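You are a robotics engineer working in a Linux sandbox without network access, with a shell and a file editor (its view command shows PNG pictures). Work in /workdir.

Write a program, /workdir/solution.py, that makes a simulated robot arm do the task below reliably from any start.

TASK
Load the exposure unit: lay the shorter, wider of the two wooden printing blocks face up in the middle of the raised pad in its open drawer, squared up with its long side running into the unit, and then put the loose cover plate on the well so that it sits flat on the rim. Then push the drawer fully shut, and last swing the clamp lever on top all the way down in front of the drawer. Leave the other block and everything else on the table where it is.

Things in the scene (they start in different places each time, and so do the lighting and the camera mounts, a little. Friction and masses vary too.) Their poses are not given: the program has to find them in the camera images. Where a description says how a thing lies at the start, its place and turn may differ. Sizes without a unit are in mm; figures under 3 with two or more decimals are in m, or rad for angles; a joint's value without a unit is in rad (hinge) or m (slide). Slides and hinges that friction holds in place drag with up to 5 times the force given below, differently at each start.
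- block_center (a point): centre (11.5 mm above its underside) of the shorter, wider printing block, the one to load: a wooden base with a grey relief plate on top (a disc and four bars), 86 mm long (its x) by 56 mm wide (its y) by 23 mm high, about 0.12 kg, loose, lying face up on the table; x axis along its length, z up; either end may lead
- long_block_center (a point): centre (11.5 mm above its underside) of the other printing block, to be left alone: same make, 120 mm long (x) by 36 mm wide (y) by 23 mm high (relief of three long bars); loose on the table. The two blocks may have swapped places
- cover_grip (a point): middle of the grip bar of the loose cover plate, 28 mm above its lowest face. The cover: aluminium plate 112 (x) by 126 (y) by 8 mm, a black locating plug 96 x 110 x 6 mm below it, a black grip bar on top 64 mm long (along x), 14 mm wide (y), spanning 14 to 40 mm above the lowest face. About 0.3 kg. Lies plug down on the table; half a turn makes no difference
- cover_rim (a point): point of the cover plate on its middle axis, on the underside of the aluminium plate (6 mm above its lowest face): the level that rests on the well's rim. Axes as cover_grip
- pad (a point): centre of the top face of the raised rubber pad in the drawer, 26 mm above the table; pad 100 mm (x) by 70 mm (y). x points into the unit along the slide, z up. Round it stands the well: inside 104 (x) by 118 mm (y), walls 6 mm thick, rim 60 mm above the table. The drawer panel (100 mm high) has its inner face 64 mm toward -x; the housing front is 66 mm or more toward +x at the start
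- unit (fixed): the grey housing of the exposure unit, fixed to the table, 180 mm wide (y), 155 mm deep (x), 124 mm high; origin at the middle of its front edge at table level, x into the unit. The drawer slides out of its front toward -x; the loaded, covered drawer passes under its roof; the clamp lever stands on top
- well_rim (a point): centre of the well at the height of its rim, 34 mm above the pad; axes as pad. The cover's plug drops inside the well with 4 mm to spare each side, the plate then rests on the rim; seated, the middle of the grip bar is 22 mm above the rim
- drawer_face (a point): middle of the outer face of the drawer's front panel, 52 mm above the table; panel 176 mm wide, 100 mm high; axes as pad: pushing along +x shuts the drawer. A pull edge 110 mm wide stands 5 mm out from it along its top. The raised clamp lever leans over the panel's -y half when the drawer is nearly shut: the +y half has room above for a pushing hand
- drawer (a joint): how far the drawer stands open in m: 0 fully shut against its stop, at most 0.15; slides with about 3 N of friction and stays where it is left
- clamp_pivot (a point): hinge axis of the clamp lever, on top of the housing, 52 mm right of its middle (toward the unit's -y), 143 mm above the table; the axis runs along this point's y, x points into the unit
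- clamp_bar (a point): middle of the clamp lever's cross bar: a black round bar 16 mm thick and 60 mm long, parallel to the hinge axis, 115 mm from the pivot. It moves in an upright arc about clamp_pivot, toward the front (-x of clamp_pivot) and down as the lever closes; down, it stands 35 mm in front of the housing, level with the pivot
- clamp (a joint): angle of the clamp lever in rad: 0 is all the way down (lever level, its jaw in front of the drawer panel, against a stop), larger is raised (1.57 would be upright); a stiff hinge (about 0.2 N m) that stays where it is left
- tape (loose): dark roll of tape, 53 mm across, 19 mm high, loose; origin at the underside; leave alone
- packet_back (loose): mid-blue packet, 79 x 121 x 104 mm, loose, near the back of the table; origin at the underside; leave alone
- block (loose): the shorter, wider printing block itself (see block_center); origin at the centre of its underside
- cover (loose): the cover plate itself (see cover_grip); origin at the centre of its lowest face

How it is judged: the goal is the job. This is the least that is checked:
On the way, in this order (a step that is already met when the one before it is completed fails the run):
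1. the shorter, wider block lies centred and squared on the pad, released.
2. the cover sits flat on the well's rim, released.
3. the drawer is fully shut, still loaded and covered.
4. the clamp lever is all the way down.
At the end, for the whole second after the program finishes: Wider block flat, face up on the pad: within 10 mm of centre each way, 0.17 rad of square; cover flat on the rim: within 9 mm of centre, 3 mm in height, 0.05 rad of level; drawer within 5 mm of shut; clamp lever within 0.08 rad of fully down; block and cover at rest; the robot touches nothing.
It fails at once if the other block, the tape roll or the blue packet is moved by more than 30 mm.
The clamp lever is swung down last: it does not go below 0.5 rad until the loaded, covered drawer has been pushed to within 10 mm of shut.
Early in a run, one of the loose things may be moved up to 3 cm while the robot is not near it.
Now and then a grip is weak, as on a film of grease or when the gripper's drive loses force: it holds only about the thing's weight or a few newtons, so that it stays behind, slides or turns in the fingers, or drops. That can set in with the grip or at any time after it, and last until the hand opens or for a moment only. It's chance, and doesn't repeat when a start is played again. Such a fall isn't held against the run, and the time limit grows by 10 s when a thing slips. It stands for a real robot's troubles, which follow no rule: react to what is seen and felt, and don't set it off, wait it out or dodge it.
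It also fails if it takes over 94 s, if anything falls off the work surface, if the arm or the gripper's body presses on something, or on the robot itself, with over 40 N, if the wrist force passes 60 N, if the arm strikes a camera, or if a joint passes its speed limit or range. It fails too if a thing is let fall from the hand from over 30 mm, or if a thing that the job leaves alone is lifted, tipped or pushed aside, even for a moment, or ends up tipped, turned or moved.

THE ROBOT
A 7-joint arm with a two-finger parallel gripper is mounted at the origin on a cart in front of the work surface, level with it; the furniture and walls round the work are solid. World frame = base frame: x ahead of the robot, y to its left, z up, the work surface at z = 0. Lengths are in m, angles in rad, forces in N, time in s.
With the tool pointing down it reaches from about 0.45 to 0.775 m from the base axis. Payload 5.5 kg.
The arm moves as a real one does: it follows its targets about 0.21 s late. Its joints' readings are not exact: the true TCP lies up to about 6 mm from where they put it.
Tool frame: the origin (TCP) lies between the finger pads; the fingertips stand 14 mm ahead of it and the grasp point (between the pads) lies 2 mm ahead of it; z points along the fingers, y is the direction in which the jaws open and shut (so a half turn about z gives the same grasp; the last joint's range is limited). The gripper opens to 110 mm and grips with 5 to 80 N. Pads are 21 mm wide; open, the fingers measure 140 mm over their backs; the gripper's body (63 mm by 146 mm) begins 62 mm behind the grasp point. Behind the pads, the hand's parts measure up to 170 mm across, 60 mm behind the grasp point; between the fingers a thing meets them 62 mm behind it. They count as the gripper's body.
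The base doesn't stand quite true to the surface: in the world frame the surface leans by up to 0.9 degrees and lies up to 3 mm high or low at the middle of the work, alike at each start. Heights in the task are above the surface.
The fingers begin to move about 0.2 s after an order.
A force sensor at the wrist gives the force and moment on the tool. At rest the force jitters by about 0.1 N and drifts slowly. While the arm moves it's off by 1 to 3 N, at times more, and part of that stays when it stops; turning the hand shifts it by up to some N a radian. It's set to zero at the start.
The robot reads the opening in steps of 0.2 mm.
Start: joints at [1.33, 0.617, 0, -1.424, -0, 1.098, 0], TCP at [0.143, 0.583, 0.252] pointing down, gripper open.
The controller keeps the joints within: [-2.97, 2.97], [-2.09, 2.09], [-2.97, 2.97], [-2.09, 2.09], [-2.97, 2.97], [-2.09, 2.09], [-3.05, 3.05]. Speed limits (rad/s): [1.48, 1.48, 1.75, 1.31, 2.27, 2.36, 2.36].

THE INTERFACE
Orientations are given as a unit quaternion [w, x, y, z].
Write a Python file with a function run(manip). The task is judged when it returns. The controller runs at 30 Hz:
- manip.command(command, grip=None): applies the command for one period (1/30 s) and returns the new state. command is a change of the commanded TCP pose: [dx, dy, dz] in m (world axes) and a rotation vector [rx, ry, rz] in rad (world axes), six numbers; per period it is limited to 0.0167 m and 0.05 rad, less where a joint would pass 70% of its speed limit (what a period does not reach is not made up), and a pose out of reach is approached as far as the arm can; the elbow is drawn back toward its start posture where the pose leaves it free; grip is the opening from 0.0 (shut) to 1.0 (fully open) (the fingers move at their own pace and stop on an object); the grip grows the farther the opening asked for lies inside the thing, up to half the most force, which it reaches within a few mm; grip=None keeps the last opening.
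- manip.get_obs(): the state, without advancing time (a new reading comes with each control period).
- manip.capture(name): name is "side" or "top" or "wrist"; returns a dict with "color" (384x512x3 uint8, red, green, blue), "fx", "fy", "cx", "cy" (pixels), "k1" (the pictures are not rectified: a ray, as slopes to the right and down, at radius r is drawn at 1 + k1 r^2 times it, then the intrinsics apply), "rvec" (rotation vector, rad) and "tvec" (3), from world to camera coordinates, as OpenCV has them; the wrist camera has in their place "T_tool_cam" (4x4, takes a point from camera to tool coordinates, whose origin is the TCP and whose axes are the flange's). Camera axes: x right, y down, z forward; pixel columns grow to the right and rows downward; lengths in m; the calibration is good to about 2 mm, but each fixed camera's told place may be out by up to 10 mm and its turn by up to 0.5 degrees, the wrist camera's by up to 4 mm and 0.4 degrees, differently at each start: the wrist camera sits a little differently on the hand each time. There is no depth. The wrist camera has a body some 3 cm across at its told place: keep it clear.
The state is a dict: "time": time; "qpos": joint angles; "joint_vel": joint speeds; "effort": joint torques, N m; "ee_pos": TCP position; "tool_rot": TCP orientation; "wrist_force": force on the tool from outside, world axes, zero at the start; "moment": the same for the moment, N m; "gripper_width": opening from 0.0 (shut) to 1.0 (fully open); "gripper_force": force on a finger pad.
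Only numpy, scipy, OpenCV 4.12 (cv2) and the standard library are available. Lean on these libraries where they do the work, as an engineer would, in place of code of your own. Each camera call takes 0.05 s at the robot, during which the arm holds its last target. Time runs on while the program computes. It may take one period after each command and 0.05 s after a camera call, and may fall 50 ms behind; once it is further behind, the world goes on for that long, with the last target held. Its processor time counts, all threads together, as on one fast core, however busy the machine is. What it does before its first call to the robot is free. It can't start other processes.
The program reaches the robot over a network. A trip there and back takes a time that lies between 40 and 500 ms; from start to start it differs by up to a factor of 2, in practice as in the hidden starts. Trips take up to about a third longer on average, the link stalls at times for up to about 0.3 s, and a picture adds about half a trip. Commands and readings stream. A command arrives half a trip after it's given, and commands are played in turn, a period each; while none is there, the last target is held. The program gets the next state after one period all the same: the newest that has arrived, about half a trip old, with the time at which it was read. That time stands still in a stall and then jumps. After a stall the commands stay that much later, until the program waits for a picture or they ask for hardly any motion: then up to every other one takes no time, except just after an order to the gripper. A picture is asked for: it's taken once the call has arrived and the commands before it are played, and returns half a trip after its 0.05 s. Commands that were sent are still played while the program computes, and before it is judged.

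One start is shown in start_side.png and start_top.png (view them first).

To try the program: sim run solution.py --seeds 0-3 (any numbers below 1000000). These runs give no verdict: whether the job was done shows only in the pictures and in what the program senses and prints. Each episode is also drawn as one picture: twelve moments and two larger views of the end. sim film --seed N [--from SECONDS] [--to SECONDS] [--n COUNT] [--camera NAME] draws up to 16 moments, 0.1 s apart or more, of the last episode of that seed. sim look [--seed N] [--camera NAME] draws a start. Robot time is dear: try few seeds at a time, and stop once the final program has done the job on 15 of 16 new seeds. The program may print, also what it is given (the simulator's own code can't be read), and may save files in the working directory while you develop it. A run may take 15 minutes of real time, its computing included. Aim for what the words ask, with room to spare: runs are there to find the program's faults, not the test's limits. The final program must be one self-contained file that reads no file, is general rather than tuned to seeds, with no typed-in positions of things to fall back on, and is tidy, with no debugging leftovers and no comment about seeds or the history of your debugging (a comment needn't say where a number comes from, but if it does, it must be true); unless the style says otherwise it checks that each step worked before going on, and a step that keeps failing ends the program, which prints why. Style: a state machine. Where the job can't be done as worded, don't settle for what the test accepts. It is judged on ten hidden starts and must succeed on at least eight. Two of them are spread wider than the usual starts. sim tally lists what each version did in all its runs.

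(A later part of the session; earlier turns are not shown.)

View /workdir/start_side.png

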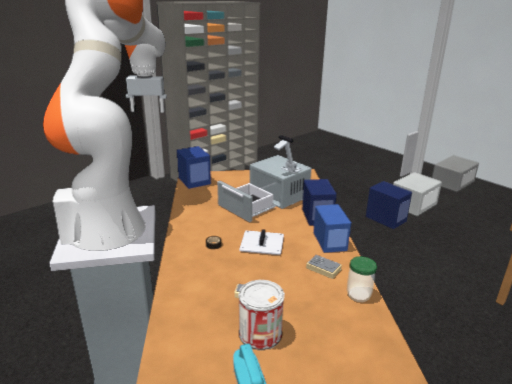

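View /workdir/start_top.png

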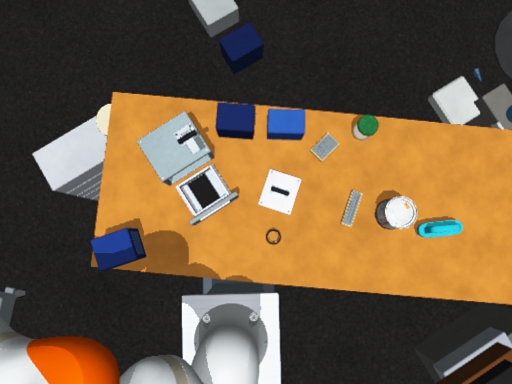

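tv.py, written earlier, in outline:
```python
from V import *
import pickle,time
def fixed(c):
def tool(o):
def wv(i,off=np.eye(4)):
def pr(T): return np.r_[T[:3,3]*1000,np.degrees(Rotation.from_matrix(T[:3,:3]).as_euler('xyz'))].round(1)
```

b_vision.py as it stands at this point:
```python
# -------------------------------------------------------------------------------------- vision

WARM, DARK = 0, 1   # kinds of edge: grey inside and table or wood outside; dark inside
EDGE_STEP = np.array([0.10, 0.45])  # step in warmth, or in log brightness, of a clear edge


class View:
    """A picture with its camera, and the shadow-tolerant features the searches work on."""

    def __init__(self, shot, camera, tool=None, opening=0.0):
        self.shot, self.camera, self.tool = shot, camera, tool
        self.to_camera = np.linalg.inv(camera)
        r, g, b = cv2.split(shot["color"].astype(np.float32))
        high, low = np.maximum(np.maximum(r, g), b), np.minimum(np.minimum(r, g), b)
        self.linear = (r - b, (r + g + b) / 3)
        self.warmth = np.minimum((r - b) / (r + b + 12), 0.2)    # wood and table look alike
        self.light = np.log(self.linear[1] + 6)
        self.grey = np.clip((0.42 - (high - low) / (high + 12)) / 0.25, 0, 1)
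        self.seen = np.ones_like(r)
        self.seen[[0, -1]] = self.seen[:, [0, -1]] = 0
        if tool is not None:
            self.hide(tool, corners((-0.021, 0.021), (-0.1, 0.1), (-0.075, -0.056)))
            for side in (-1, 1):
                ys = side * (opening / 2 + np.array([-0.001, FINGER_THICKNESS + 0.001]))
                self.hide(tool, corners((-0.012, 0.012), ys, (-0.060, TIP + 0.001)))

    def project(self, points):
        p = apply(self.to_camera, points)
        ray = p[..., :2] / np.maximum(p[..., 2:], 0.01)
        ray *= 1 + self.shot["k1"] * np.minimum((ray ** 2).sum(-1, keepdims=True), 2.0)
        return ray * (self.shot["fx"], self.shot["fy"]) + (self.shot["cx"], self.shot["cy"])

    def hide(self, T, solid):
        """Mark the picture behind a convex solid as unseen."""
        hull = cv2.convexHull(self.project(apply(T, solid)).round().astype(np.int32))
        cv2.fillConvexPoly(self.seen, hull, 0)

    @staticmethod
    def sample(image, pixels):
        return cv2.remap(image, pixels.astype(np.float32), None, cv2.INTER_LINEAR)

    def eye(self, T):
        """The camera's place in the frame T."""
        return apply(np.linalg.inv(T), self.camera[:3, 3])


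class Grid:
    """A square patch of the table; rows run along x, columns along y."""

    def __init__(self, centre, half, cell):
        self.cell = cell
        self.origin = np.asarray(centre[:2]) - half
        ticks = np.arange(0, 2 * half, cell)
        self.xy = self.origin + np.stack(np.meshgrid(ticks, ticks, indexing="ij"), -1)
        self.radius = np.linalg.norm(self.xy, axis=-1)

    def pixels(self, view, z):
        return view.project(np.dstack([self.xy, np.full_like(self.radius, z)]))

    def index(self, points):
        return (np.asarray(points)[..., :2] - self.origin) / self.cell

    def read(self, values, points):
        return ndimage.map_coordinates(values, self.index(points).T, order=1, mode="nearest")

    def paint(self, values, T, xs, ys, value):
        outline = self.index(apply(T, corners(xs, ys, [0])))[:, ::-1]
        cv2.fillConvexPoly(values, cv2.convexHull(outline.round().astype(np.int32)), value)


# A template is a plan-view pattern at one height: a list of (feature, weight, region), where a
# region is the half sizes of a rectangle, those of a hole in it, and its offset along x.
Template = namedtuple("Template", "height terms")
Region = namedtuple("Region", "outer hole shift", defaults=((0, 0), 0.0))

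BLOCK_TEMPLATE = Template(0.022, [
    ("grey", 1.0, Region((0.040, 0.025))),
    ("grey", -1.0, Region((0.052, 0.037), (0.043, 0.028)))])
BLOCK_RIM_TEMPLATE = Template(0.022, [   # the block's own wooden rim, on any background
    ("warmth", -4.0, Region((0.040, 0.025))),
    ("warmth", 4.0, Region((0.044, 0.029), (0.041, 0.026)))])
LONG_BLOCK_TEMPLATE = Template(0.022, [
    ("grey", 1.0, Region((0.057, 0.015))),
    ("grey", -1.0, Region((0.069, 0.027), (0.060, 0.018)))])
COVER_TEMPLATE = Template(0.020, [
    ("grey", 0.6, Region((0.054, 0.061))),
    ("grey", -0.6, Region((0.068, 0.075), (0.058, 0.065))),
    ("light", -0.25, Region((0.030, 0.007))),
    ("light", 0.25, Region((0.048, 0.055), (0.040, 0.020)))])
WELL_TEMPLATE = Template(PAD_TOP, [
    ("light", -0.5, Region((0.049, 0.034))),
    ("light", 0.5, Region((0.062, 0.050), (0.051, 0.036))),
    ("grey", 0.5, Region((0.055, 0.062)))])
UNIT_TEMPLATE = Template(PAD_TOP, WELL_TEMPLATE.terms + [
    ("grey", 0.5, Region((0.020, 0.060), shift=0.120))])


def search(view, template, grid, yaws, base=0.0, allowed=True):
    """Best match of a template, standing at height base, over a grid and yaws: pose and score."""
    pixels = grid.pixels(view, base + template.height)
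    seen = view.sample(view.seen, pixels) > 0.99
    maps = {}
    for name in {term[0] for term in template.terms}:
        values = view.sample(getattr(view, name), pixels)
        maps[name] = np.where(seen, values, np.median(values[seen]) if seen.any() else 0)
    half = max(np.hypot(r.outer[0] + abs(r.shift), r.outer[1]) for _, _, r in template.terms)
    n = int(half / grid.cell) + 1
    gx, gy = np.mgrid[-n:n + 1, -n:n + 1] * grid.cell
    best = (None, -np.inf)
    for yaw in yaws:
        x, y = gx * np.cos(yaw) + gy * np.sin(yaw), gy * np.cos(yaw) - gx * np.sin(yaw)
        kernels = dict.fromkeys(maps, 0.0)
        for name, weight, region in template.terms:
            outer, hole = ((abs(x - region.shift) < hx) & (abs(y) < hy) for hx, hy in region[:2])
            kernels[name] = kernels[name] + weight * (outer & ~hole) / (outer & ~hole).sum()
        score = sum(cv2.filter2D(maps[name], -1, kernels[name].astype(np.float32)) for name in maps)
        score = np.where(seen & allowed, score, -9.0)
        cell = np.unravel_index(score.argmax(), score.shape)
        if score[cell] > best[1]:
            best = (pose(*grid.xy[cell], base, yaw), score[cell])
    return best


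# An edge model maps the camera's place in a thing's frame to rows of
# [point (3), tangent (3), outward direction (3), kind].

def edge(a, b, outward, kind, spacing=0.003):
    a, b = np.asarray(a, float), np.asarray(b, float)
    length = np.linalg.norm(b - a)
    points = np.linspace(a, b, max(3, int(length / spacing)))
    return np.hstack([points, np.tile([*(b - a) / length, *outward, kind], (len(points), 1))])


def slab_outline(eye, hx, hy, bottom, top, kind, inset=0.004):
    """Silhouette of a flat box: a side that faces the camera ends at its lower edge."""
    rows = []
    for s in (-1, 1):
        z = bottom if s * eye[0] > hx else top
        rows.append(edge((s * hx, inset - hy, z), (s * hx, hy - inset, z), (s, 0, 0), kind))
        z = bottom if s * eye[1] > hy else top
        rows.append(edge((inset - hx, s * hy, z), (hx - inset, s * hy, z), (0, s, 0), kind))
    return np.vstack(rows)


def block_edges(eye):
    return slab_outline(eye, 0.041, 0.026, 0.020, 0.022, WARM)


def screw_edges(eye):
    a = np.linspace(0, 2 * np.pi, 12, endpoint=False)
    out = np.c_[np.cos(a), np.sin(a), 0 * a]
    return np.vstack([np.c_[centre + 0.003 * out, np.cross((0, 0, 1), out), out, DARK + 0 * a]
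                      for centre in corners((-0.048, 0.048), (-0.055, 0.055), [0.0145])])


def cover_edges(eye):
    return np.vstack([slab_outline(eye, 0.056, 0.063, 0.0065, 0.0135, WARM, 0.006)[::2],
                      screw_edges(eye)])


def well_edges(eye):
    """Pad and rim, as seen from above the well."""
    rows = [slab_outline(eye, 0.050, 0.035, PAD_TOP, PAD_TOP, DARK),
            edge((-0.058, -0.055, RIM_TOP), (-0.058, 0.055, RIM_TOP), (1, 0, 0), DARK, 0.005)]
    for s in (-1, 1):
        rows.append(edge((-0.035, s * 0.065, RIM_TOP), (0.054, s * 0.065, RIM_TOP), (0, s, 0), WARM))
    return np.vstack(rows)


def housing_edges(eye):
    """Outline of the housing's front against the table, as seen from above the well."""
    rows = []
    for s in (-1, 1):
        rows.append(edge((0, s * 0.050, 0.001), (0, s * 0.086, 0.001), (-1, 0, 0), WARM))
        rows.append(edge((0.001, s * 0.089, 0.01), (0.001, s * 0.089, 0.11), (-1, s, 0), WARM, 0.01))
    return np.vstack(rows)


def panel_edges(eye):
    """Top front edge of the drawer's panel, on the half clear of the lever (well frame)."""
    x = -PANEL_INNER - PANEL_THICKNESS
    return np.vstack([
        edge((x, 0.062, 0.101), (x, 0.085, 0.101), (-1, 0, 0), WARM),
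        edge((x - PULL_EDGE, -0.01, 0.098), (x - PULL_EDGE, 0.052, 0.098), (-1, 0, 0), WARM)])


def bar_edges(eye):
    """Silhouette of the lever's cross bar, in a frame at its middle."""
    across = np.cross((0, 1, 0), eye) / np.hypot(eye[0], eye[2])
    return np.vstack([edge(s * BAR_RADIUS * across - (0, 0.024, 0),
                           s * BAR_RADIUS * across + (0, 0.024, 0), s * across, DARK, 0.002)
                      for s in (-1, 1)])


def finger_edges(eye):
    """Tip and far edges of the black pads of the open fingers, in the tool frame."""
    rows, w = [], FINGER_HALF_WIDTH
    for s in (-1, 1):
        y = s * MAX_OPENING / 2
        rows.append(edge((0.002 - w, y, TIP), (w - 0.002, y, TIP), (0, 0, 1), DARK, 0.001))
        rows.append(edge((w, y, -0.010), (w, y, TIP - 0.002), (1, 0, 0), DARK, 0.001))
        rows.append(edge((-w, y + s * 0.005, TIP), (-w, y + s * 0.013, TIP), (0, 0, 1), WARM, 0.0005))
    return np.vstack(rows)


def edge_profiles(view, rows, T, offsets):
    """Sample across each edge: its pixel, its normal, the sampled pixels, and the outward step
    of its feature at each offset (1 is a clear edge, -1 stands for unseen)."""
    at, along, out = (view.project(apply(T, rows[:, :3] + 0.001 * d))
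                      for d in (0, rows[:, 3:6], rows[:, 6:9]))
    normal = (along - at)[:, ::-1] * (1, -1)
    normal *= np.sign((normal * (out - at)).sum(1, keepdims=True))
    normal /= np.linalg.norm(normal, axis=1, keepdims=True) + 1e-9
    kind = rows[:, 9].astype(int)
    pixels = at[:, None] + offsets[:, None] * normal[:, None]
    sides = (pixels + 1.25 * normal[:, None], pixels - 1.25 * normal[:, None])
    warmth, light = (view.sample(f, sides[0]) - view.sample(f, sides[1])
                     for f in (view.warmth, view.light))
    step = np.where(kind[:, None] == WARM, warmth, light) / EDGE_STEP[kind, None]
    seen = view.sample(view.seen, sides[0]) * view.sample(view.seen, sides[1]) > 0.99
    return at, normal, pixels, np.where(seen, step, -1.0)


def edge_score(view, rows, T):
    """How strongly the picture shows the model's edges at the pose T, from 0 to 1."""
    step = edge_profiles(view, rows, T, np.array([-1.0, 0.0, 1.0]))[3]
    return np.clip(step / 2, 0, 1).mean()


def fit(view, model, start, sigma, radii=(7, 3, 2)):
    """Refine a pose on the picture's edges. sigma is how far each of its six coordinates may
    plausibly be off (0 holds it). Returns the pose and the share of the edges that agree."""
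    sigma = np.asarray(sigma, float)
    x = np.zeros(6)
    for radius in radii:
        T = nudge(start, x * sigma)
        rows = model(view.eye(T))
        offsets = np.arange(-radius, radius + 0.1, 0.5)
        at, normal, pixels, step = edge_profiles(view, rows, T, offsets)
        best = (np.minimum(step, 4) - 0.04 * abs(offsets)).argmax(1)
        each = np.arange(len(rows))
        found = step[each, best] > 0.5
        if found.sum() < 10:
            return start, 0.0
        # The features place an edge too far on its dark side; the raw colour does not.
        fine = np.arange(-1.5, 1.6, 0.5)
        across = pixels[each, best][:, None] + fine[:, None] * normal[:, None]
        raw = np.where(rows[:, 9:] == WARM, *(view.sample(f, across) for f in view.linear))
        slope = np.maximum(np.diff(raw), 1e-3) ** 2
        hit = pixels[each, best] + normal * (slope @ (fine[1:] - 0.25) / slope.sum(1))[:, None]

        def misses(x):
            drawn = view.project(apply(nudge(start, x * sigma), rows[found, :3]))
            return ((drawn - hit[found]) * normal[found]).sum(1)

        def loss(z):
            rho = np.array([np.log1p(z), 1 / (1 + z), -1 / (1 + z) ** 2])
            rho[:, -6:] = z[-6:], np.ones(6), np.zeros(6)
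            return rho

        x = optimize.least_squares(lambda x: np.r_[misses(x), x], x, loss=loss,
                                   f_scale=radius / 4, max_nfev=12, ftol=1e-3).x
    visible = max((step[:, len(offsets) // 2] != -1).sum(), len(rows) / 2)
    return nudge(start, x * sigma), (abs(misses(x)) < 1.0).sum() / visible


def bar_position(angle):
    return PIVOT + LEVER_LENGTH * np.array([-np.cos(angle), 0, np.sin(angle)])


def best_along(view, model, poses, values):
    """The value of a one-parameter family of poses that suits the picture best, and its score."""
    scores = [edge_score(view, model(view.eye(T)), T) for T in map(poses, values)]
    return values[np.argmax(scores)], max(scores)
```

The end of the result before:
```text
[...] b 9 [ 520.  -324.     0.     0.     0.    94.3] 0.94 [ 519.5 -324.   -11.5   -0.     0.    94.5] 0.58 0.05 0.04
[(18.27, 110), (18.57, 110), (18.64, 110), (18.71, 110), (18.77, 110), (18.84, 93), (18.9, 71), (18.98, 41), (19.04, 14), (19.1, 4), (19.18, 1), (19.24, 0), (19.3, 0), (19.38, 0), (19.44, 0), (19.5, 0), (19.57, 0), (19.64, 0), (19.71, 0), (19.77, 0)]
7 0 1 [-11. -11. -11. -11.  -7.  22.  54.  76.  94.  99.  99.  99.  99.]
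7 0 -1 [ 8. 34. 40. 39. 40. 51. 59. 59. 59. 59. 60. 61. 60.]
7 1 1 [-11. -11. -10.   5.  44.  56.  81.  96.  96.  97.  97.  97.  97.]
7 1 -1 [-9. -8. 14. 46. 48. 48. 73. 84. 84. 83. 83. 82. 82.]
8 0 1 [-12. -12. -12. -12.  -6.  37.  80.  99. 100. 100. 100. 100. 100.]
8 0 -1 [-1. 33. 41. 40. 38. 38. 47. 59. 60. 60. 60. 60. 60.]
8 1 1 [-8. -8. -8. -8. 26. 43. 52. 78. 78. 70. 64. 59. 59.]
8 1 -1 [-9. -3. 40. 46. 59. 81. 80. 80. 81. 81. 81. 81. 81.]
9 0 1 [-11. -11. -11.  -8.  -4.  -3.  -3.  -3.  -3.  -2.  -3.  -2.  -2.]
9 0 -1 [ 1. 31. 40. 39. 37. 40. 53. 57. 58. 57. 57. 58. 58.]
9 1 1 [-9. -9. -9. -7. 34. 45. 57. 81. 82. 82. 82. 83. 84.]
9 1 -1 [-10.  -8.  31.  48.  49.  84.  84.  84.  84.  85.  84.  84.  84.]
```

```bash
cd /workdir; sed -i 's/slab_outline(eye, 0.041, 0.026, 0.020, 0.022, WARM)/slab_outline(eye, 0.040, 0.025, 0.0195, 0.0215, WARM)/; s/Region((0.044, 0.029), (0.041, 0.026))/Region((0.043, 0.028), (0.040, 0.025))/; s/("warmth", -4.0, Region((0.040, 0.025)))/("warmth", -4.0, Region((0.039, 0.024)))/' b_vision.py
python3 - <<'E'
s=open('b_vision.py').read()
s=s.replace('''        self.seen = np.ones_like(r)
''','''        self.blue = ((b - r) > 0.25 * (b + r + 12)).astype(np.float32)
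        orange = (r - b) / (r + b + 12) * (g - b > 0.25 * (r - b))
        level = np.median(orange[orange > 0.25]) if (orange > 0.25).any() else 1.0
        self.clutter = (orange < 0.65 * level).astype(np.float32)    # whatever is not table
        self.seen = np.ones_like(r)
''')
open('b_vision.py','w').write(s)
E
cat > c_plan.py <<'E'
# -------------------------------------------------------------------------------------- things

# half: half sizes in plan; grip_height: TCP above the lowest face when gripped; seat: height of
# the lowest face when in place; offsets: how far along its x it may be gripped off centre.
Thing = namedtuple("Thing", "name templates edges half grip_width grip_height offsets seat")

BLOCK = Thing("block", (BLOCK_TEMPLATE, BLOCK_RIM_TEMPLATE), block_edges, (0.043, 0.028),
              0.056, 0.0195, (0, -0.01, 0.01, -0.02, 0.02), PAD_TOP)
COVER = Thing("cover", (COVER_TEMPLATE,), cover_edges, (0.056, 0.063),
              0.014, 0.034, (0,), RIM_TOP - 0.006)

LEVEL = (0.01, 0.01, 0.006, 0.01, 0.01, 0.1)    # uncertainty of a thing lying flat
TILTED = (0.02, 0.02, 0.02, 0.3, 0.3, 0.2)      # ... of a thing lying anyhow
IN_HAND = (0.006, 0.002, 0.006, 0.02, 0.15, 0.02)
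GOOD_FIT = 0.75


def refit(view, thing, guess):
    """Fit a thing near a guess: flat if that suits the picture, else tilted."""
    best = fit(view, thing.edges, guess, LEVEL)
    if best[1] < 0.9:
        tilted = fit(view, thing.edges, guess, TILTED, (12, 6, 3, 2))
        if tilted[1] > best[1] + 0.08:
            return tilted
    return best


def locate(view, thing, centre, half, bases):
    """Search a patch of a wrist picture for a thing standing at one of the heights in bases."""
    best = (None, 0.0)
    for template, base in itertools.product(thing.templates, bases):
        rough, _ = search(view, template, Grid(centre, half, 0.004),
                          np.arange(0, np.pi, np.pi / 18), base)
        rough, _ = search(view, template, Grid(rough[:2, 3], 0.11, 0.002),
                          yaw_of(rough) + np.linspace(-0.08, 0.08, 5), base)
        best = max(best, refit(view, thing, rough), key=lambda found: found[1])
        if best[1] > 0.85:
            break
    return best


def locate_in_hand(view, thing, expected):
    """Fit a held thing, which may have slid or turned between the pads."""
    best = fit(view, thing.edges, expected, IN_HAND)
    if best[1] < 0.85:
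        rows = thing.edges(view.eye(expected))[::2]
        grip = pose(z=thing.grip_height)
        slips = [expected @ grip @ pose(x, 0, z, pitch=pitch) @ np.linalg.inv(grip)
                 for x in np.arange(-0.009, 0.01, 0.003) for z in np.arange(-0.016, 0.005, 0.004)
                 for pitch in np.arange(-0.4, 0.41, 0.08)]
        for slip in sorted(slips, key=lambda T: -edge_score(view, rows, T))[:2]:
            best = max(best, fit(view, thing.edges, slip, IN_HAND), key=lambda found: found[1])
    return best


# ------------------------------------------------------------------------------------ planning

Grasp = namedtuple("Grasp", "target opening width clearance")
REACH = (0.425, 0.78)


def height_map(view, grid, table, flat_things, well):
    """How high the things round a place may stand. A thing is taken to be upright, so it stands
    where the picture shows clutter both at table level and higher up."""
    def shows(image, *heights):
        pixels = [grid.pixels(view, table + z) for z in heights]
        seen = np.array([view.sample(view.seen, p) > 0.99 for p in pixels])
        shown = np.array([view.sample(image, p) > 0.5 for p in pixels])
        return ((shown | ~seen).all(0) & seen[0]).astype(np.uint8)

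    def wider_than(mask, width):
        n = int(width / grid.cell) | 1
        disc = cv2.getStructuringElement(cv2.MORPH_ELLIPSE, (n, n))
        return cv2.morphologyEx(mask, cv2.MORPH_OPEN, disc) > 0

    tall = shows(view.clutter, 0.0, 0.05, 0.1)
    for T, (hx, hy) in flat_things:
        grid.paint(tall, T, (-hx, hx), (-hy, hy), 0)
    heights = np.full(tall.shape, -1.0, np.float32)
    heights[wider_than(shows(view.clutter, 0.0, 0.02), 0.005)] = table + 0.023
    heights[wider_than(tall, 0.045)] = table + 0.15
    packets = wider_than(shows(view.blue, 0.0, 0.05, 0.1), 0.01)
    heights[ndimage.binary_dilation(packets, iterations=4) & (heights > table + 0.1)] = table + 0.108
    heights[packets] = table + 0.108
    for xs, ys, top in [((-0.064, 0.066), (-0.066, 0.066), RIM_TOP),
                        ((-0.052, 0.052), (-0.058, 0.058), PAD_TOP),
                        ((-0.081, -0.064), (-0.088, 0.088), PANEL_TOP),
                        ((0.066, 0.24), (-0.09, 0.09), HOUSING_TOP)]:
        grid.paint(heights, well, xs, ys, well[2, 3] + top)
    return heights


def plan_grasp(thing, T, grid, heights, lengthwise=False):
    """The grasp from above that leaves the hand most room, the plainest among the roomy ones."""
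    heights = heights.copy()
    hx, hy = np.add(thing.half, 0.003)
    grid.paint(heights, T, (-hx, hx), (-hy, hy), -1.0)
    width = 2 * thing.half[0] if lengthwise else thing.grip_width
    z = apply(T, (0, 0, thing.grip_height))[2]
    room = [ndimage.distance_transform_edt(np.pad(heights < z + bottom - 0.003, ((0, 1), (0, 0))))
            * grid.cell for bottom in (-TIP, BODY_BEHIND_TCP, 0.105)]

    def patch(x0, x1, y0, y1):
        return corners(np.linspace(x0, x1, 7), np.linspace(y0, y1, 15), [0])

    options = []
    for turn, offset, spare in itertools.product((0, np.pi), (0,) if lengthwise else thing.offsets,
                                                 (0.022, 0.016, 0.010)):
        centre = apply(T, (offset, 0, thing.grip_height))
        twist = wrap(yaw_of(T) + turn + lengthwise * np.pi / 2 - azimuth(centre))
        if abs(twist) > 2.6:
            continue
        target = np.r_[centre, azimuth(centre) + twist]
        inner = (width + spare) / 2
        finger = patch(-FINGER_HALF_WIDTH, FINGER_HALF_WIDTH, inner, inner + FINGER_THICKNESS)
        body_y = max(BODY_HALF[1], inner + 0.030)
        parts = (np.vstack([finger, -finger]), patch(-BODY_HALF[0], BODY_HALF[0], -body_y, body_y),
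                 patch(0.03, CAMERA_REACH + 0.02, -0.025, 0.025))
        clearance = min(grid.read(r, apply(pose(*target), p)).min() for r, p in zip(room, parts))
        merit = min(clearance, 0.012) - 0.15 * abs(offset) + 0.1 * spare - 0.001 * abs(twist)
        options.append((merit, Grasp(target, width + spare, width, clearance)))
    return max(options, key=lambda option: option[0])[1]


def free_spot(grid, heights, view, near):
    """A place on the visible table, within reach, with room all round."""
    free = (heights < -0.5) & (view.sample(view.seen, grid.pixels(view, 0.0)) > 0.99)
    room = np.minimum(ndimage.distance_transform_edt(free) * grid.cell, 0.08)
    room += np.minimum(ndimage.distance_transform_edt(heights < 0.06) * grid.cell, 0.11)
    merit = room - 0.1 * np.linalg.norm(grid.xy - near[:2], axis=-1)
    merit[(grid.radius < REACH[0] + 0.03) | (grid.radius > REACH[1] - 0.05)] = -1
    return grid.xy[np.unravel_index(merit.argmax(), merit.shape)]


def arc(start, end, bulge=0.0):
    """Waypoints from one [x, y, z, heading] to another, swinging round the robot's base."""
    s = np.linspace(0, 1, 25)
    ends = [(np.hypot(*p[:2]), azimuth(p), p[2], p[3]) for p in (start, end)]
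    r, a, z, heading = np.linspace(*ends, len(s)).T
    r = r + bulge * np.sin(np.pi * s)
    return np.c_[r * np.cos(a), r * np.sin(a), z, heading]


def carry_route(start, end, grid, room):
    """The arc that keeps a carried thing over bare table for most of the way."""
    def cost(route):
        radius = np.hypot(route[:, 0], route[:, 1])
        if radius.min() < min(0.44, radius[0], radius[-1]) or radius.max() > max(0.66, radius[0]):
            return np.inf
        steps = np.linalg.norm(np.gradient(route[:, :2], axis=0), axis=1)
        return steps @ (1 + 4 * np.clip(1 - grid.read(room, route) / 0.05, 0, 1))
    return min((arc(start, end, b) for b in (0, -0.04, 0.04, -0.08, 0.08, -0.12, 0.12)), key=cost)


E
cat a_head.py b_vision.py c_plan.py > V.py
cat > tt.py <<'E'
from tv import *
import sys
ims=[]
for seed in range(0,int(sys.argv[1])):
    c=dict(top);c['color']=cv2.imread(f'pics/look_{seed+7}.png')[...,::-1].copy()
    t0=time.time();v=fixed(c);g=Grid((.5,-.05),.55,.006);ok=(g.radius>.35)&(g.radius<.85)&(g.xy[...,0]>.25);P={};S=[]
    for n,t,y in(('b',BLOCK_TEMPLATE,np.arange(0,np.pi,np.pi/15)),('l',LONG_BLOCK_TEMPLATE,np.arange(0,np.pi,np.pi/15)),('c',COVER_TEMPLATE,np.arange(0,np.pi,np.pi/12)),('w',UNIT_TEMPLATE,np.arange(-1,1.6,.15))):
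        P[n],sc=search(v,t,g,y,allowed=ok);S.append(sc)
    dt=time.time()-t0
    G=Grid(P['b'][:2,3],.22,.002);H=height_map(v,G,0,[(P['b'],(.047,.032)),(P['l'],(.064,.022)),(P['c'],(.06,.067))],P['w'])
    P['b']=search(v,BLOCK_TEMPLATE,Grid(P['b'][:2,3],.1,.002),yaw_of(P['b'])+np.linspace(-.15,.15,7))[0]
    G.paint(H,P['b'],(-.049,.049),(-.034,.034),-1)
    gr=plan_grasp(BLOCK,P['b'],G,H);g2=plan_grasp(BLOCK,P['b'],G,H,True)
    print(seed,np.round(S,2),'r',[round(np.hypot(*P[n][:2,3]),3) for n in 'bcw'],'yaw',round(yaw_of(P['w'])-azimuth(P['w'][:2,3]),2),'clr %.0f %.0f'%(gr.clearance*1e3,g2.clearance*1e3),'off %.0f'%(1e3*np.linalg.norm(gr.target[:2]-P['b'][:2,3])),round(dt,2))
    im=c['color'][...,::-1].copy()
    for n,h,z in(('b',(.043,.028),.02),('l',(.06,.018),.02),('c',(.032,.007),.03),('w',(.05,.035),.026)):
        cv2.polylines(im,[cv2.convexHull(v.project(apply(P[n],corners((-h[0],h[0]),(-h[1],h[1]),[z]))).round().astype('i'))],True,dict(b=(0,0,255),l=(255,0,0),c=(0,255,0),w=(255,0,255))[n])
    ims.append(np.hstack([im[80:280,110:430],cv2.cvtColor(cv2.resize((np.where(H<0,0,60+H*1300)).astype('u1')[::-1,::-1],(200,200)),cv2.COLOR_GRAY2BGR)]))
cv2.imwrite('m.png',np.vstack([np.hstack(ims[i:i+4]) for i in range(len(ims)-36,len(ims),4)]))
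E
python3 tt.py 48
```

View /workdir/m.png

```text
0 [0.95 0.84 0.83 1.68] r [np.float64(0.609), np.float64(0.449), np.float64(0.563)] yaw -0.04 clr 69 63 off 0 0.51
1 [0.94 0.92 0.84 1.67] r [np.float64(0.455), np.float64(0.476), np.float64(0.632)] yaw 0.24 clr 37 50 off 0 0.34
2 [0.92 0.9  0.86 1.68] r [np.float64(0.584), np.float64(0.497), np.float64(0.558)] yaw 0.1 clr 36 47 off 0 0.43
3 [0.91 0.96 0.73 1.71] r [np.float64(0.542), np.float64(0.531), np.float64(0.533)] yaw 0.1 clr 39 40 off 0 0.41
4 [0.9  0.86 0.81 1.75] r [np.float64(0.686), np.float64(0.46), np.float64(0.55)] yaw 0.11 clr 15 17 off 0 0.47
5 [0.95 0.87 0.82 1.77] r [np.float64(0.699), np.float64(0.528), np.float64(0.533)] yaw 0.16 clr 11 14 off 20 0.45
6 [0.94 0.94 0.81 1.58] r [np.float64(0.664), np.float64(0.529), np.float64(0.577)] yaw 0.23 clr 17 56 off 0 0.3
7 [0.9  0.86 0.8  1.8 ] r [np.float64(0.575), np.float64(0.444), np.float64(0.593)] yaw 0.12 clr 35 52 off 0 0.28
8 [0.93 0.91 0.84 1.69] r [np.float64(0.714), np.float64(0.483), np.float64(0.589)] yaw 0.23 clr 14 23 off 0 0.41
9 [0.87 0.9  0.9  1.69] r [np.float64(0.511), np.float64(0.512), np.float64(0.545)] yaw 0.13 clr 59 31 off 0 0.38
10 [0.96 0.91 0.72 1.55] r [np.float64(0.543), np.float64(0.475), np.float64(0.566)] yaw 0.15 clr 23 25 off 0 0.36
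11 [0.91 0.84 0.9  1.78] r [np.float64(0.678), np.float64(0.537), np.float64(0.524)] yaw 0.15 clr 26 13 off 0 0.42
12 [0.93 0.82 0.85 1.77] r [np.float64(0.58), np.float64(0.456), np.float64(0.541)] yaw 0.03 clr 45 24 off 0 0.41
13 [0.92 0.87 0.73 1.59] r [np.float64(0.718), np.float64(0.563), np.float64(0.595)] yaw 0.11 clr 20 29 off 0 0.39
14 [0.87 0.89 0.81 1.71] r [np.float64(0.521), np.float64(0.419), np.float64(0.543)] yaw 0.32 clr 79 66 off 0 0.37
15 [0.89 0.88 0.72 1.48] r [np.float64(0.559), np.float64(0.619), np.float64(0.592)] yaw -0.0 clr 12 0 off 0 0.37
16 [0.93 0.87 0.81 1.7 ] r [np.float64(0.627), np.float64(0.473), np.float64(0.573)] yaw 0.3 clr 22 59 off 0 0.45
17 [0.92 0.91 0.75 1.54] r [np.float64(0.659), np.float64(0.452), np.float64(0.59)] yaw 0.16 clr 60 12 off 0 0.37
18 [0.92 0.89 0.89 1.71] r [np.float64(0.664), np.float64(0.54), np.float64(0.527)] yaw 0.04 clr 41 14 off 0 0.44
19 [0.95 0.89 0.74 1.55] r [np.float64(0.705), np.float64(0.46), np.float64(0.556)] yaw -0.1 clr 38 2 off 0 0.5
20 [0.88 0.87 0.94 1.68] r [np.float64(0.662), np.float64(0.526), np.float64(0.53)] yaw 0.14 clr 63 28 off 0 0.41
21 [0.91 0.84 0.77 1.49] r [np.float64(0.594), np.float64(0.486), np.float64(0.569)] yaw 0.05 clr 11 28 off 0 0.4
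22 [0.88 0.86 0.79 1.71] r [np.float64(0.529), np.float64(0.515), np.float64(0.554)] yaw 0.18 clr 22 44 off 0 0.41
23 [0.9  0.93 0.87 1.74] r [np.float64(0.521), np.float64(0.561), np.float64(0.576)] yaw 0.09 clr 17 22 off 0 0.42
24 [0.9  0.87 0.85 1.73] r [np.float64(0.531), np.float64(0.516), np.float64(0.544)] yaw 0.1 clr 37 74 off 0 0.42
25 [0.95 0.9  0.84 1.5 ] r [np.float64(0.604), np.float64(0.549), np.float64(0.538)] yaw 0.29 clr 43 19 off 0 0.4
26 [0.93 0.9  0.74 1.62] r [np.float64(0.525), np.float64(0.48), np.float64(0.513)] yaw 0.29 clr 54 46 off 0 0.4
27 [0.96 0.86 0.89 1.71] r [np.float64(0.491), np.float64(0.467), np.float64(0.562)] yaw 0.14 clr 23 38 off 0 0.4
28 [0.92 0.84 0.77 1.72] r [np.float64(0.707), np.float64(0.442), np.float64(0.591)] yaw -0.02 clr 15 13 off 20 0.4
29 [0.91 0.87 0.88 1.73] r [np.float64(0.652), np.float64(0.427), np.float64(0.519)] yaw 0.13 clr 29 44 off 0 0.41
30 [0.92 0.91 0.84 1.54] r [np.float64(0.682), np.float64(0.548), np.float64(0.558)] yaw 0.33 clr 31 10 off 0 0.42
31 [0.95 0.87 0.81 1.71] r [np.float64(0.706), np.float64(0.544), np.float64(0.592)] yaw 0.18 clr 16 30 off 10 0.38
32 [0.91 0.88 0.82 1.78] r [np.float64(0.534), np.float64(0.437), np.float64(0.578)] yaw 0.13 clr 47 42 off 0 0.37
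33 [0.96 0.92 0.86 1.66] r [np.float64(0.582), np.float64(0.425), np.float64(0.507)] yaw 0.2 clr 61 38 off 0 0.39
34 [0.9  0.85 0.74 1.5 ] r [np.float64(0.552), np.float64(0.549), np.float64(0.542)] yaw 0.11 clr 63 16 off 0 0.39
35 [0.91 0.93 0.73 1.5 ] r [np.float64(0.579), np.float64(0.457), np.float64(0.558)] yaw 0.34 clr 51 0 off 0 0.4
36 [0.94 0.86 0.79 1.6 ] r [np.float64(0.599), np.float64(0.455), np.float64(0.515)] yaw 0.12 clr 74 62 off 0 0.4
37 [0.92 0.89 0.86 1.73] r [np.float64(0.502), np.float64(0.562), np.float64(0.569)] yaw 0.11 clr 32 45 off 0 0.4
38 [0.87 0.84 0.74 1.62] r [np.float64(0.669), np.float64(0.512), np.float64(0.509)] yaw 0.09 clr 19 46 off 0 0.42
39 [0.94 0.95 0.78 1.69] r [np.float64(0.544), np.float64(0.519), np.float64(0.563)] yaw 0.11 clr 60 33 off 0 0.4
40 [0.93 0.89 0.73 1.62] r [np.float64(0.556), np.float64(0.507), np.float64(0.518)] yaw 0.15 clr 20 48 off 0 0.38
41 [0.91 0.87 0.75 1.65] r [np.float64(0.42), np.float64(0.534), np.float64(0.579)] yaw 0.18 clr 77 33 off 0 0.38
42 [0.91 0.9  0.75 1.53] r [np.float64(0.676), np.float64(0.483), np.float64(0.546)] yaw 0.07 clr 17 18 off 20 0.38
43 [0.91 0.9  0.77 1.71] r [np.float64(0.57), np.float64(0.519), np.float64(0.54)] yaw 0.43 clr 56 28 off 0 0.46
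44 [0.92 0.89 0.86 1.66] r [np.float64(0.608), np.float64(0.472), np.float64(0.536)] yaw 0.26 clr 13 48 off 0 0.35
45 [0.93 0.85 0.89 1.69] r [np.float64(0.572), np.float64(0.456), np.float64(0.565)] yaw 0.25 clr 35 14 off 0 0.37
46 [0.92 0.89 0.84 1.73] r [np.float64(0.581), np.float64(0.458), np.float64(0.592)] yaw 0.3 clr 47 59 off 0 0.37
47 [0.92 0.78 0.82 1.73] r [np.float64(0.624), np.float64(0.45), np.float64(0.556)] yaw 0.29 clr 26 50 off 0 0.39
```

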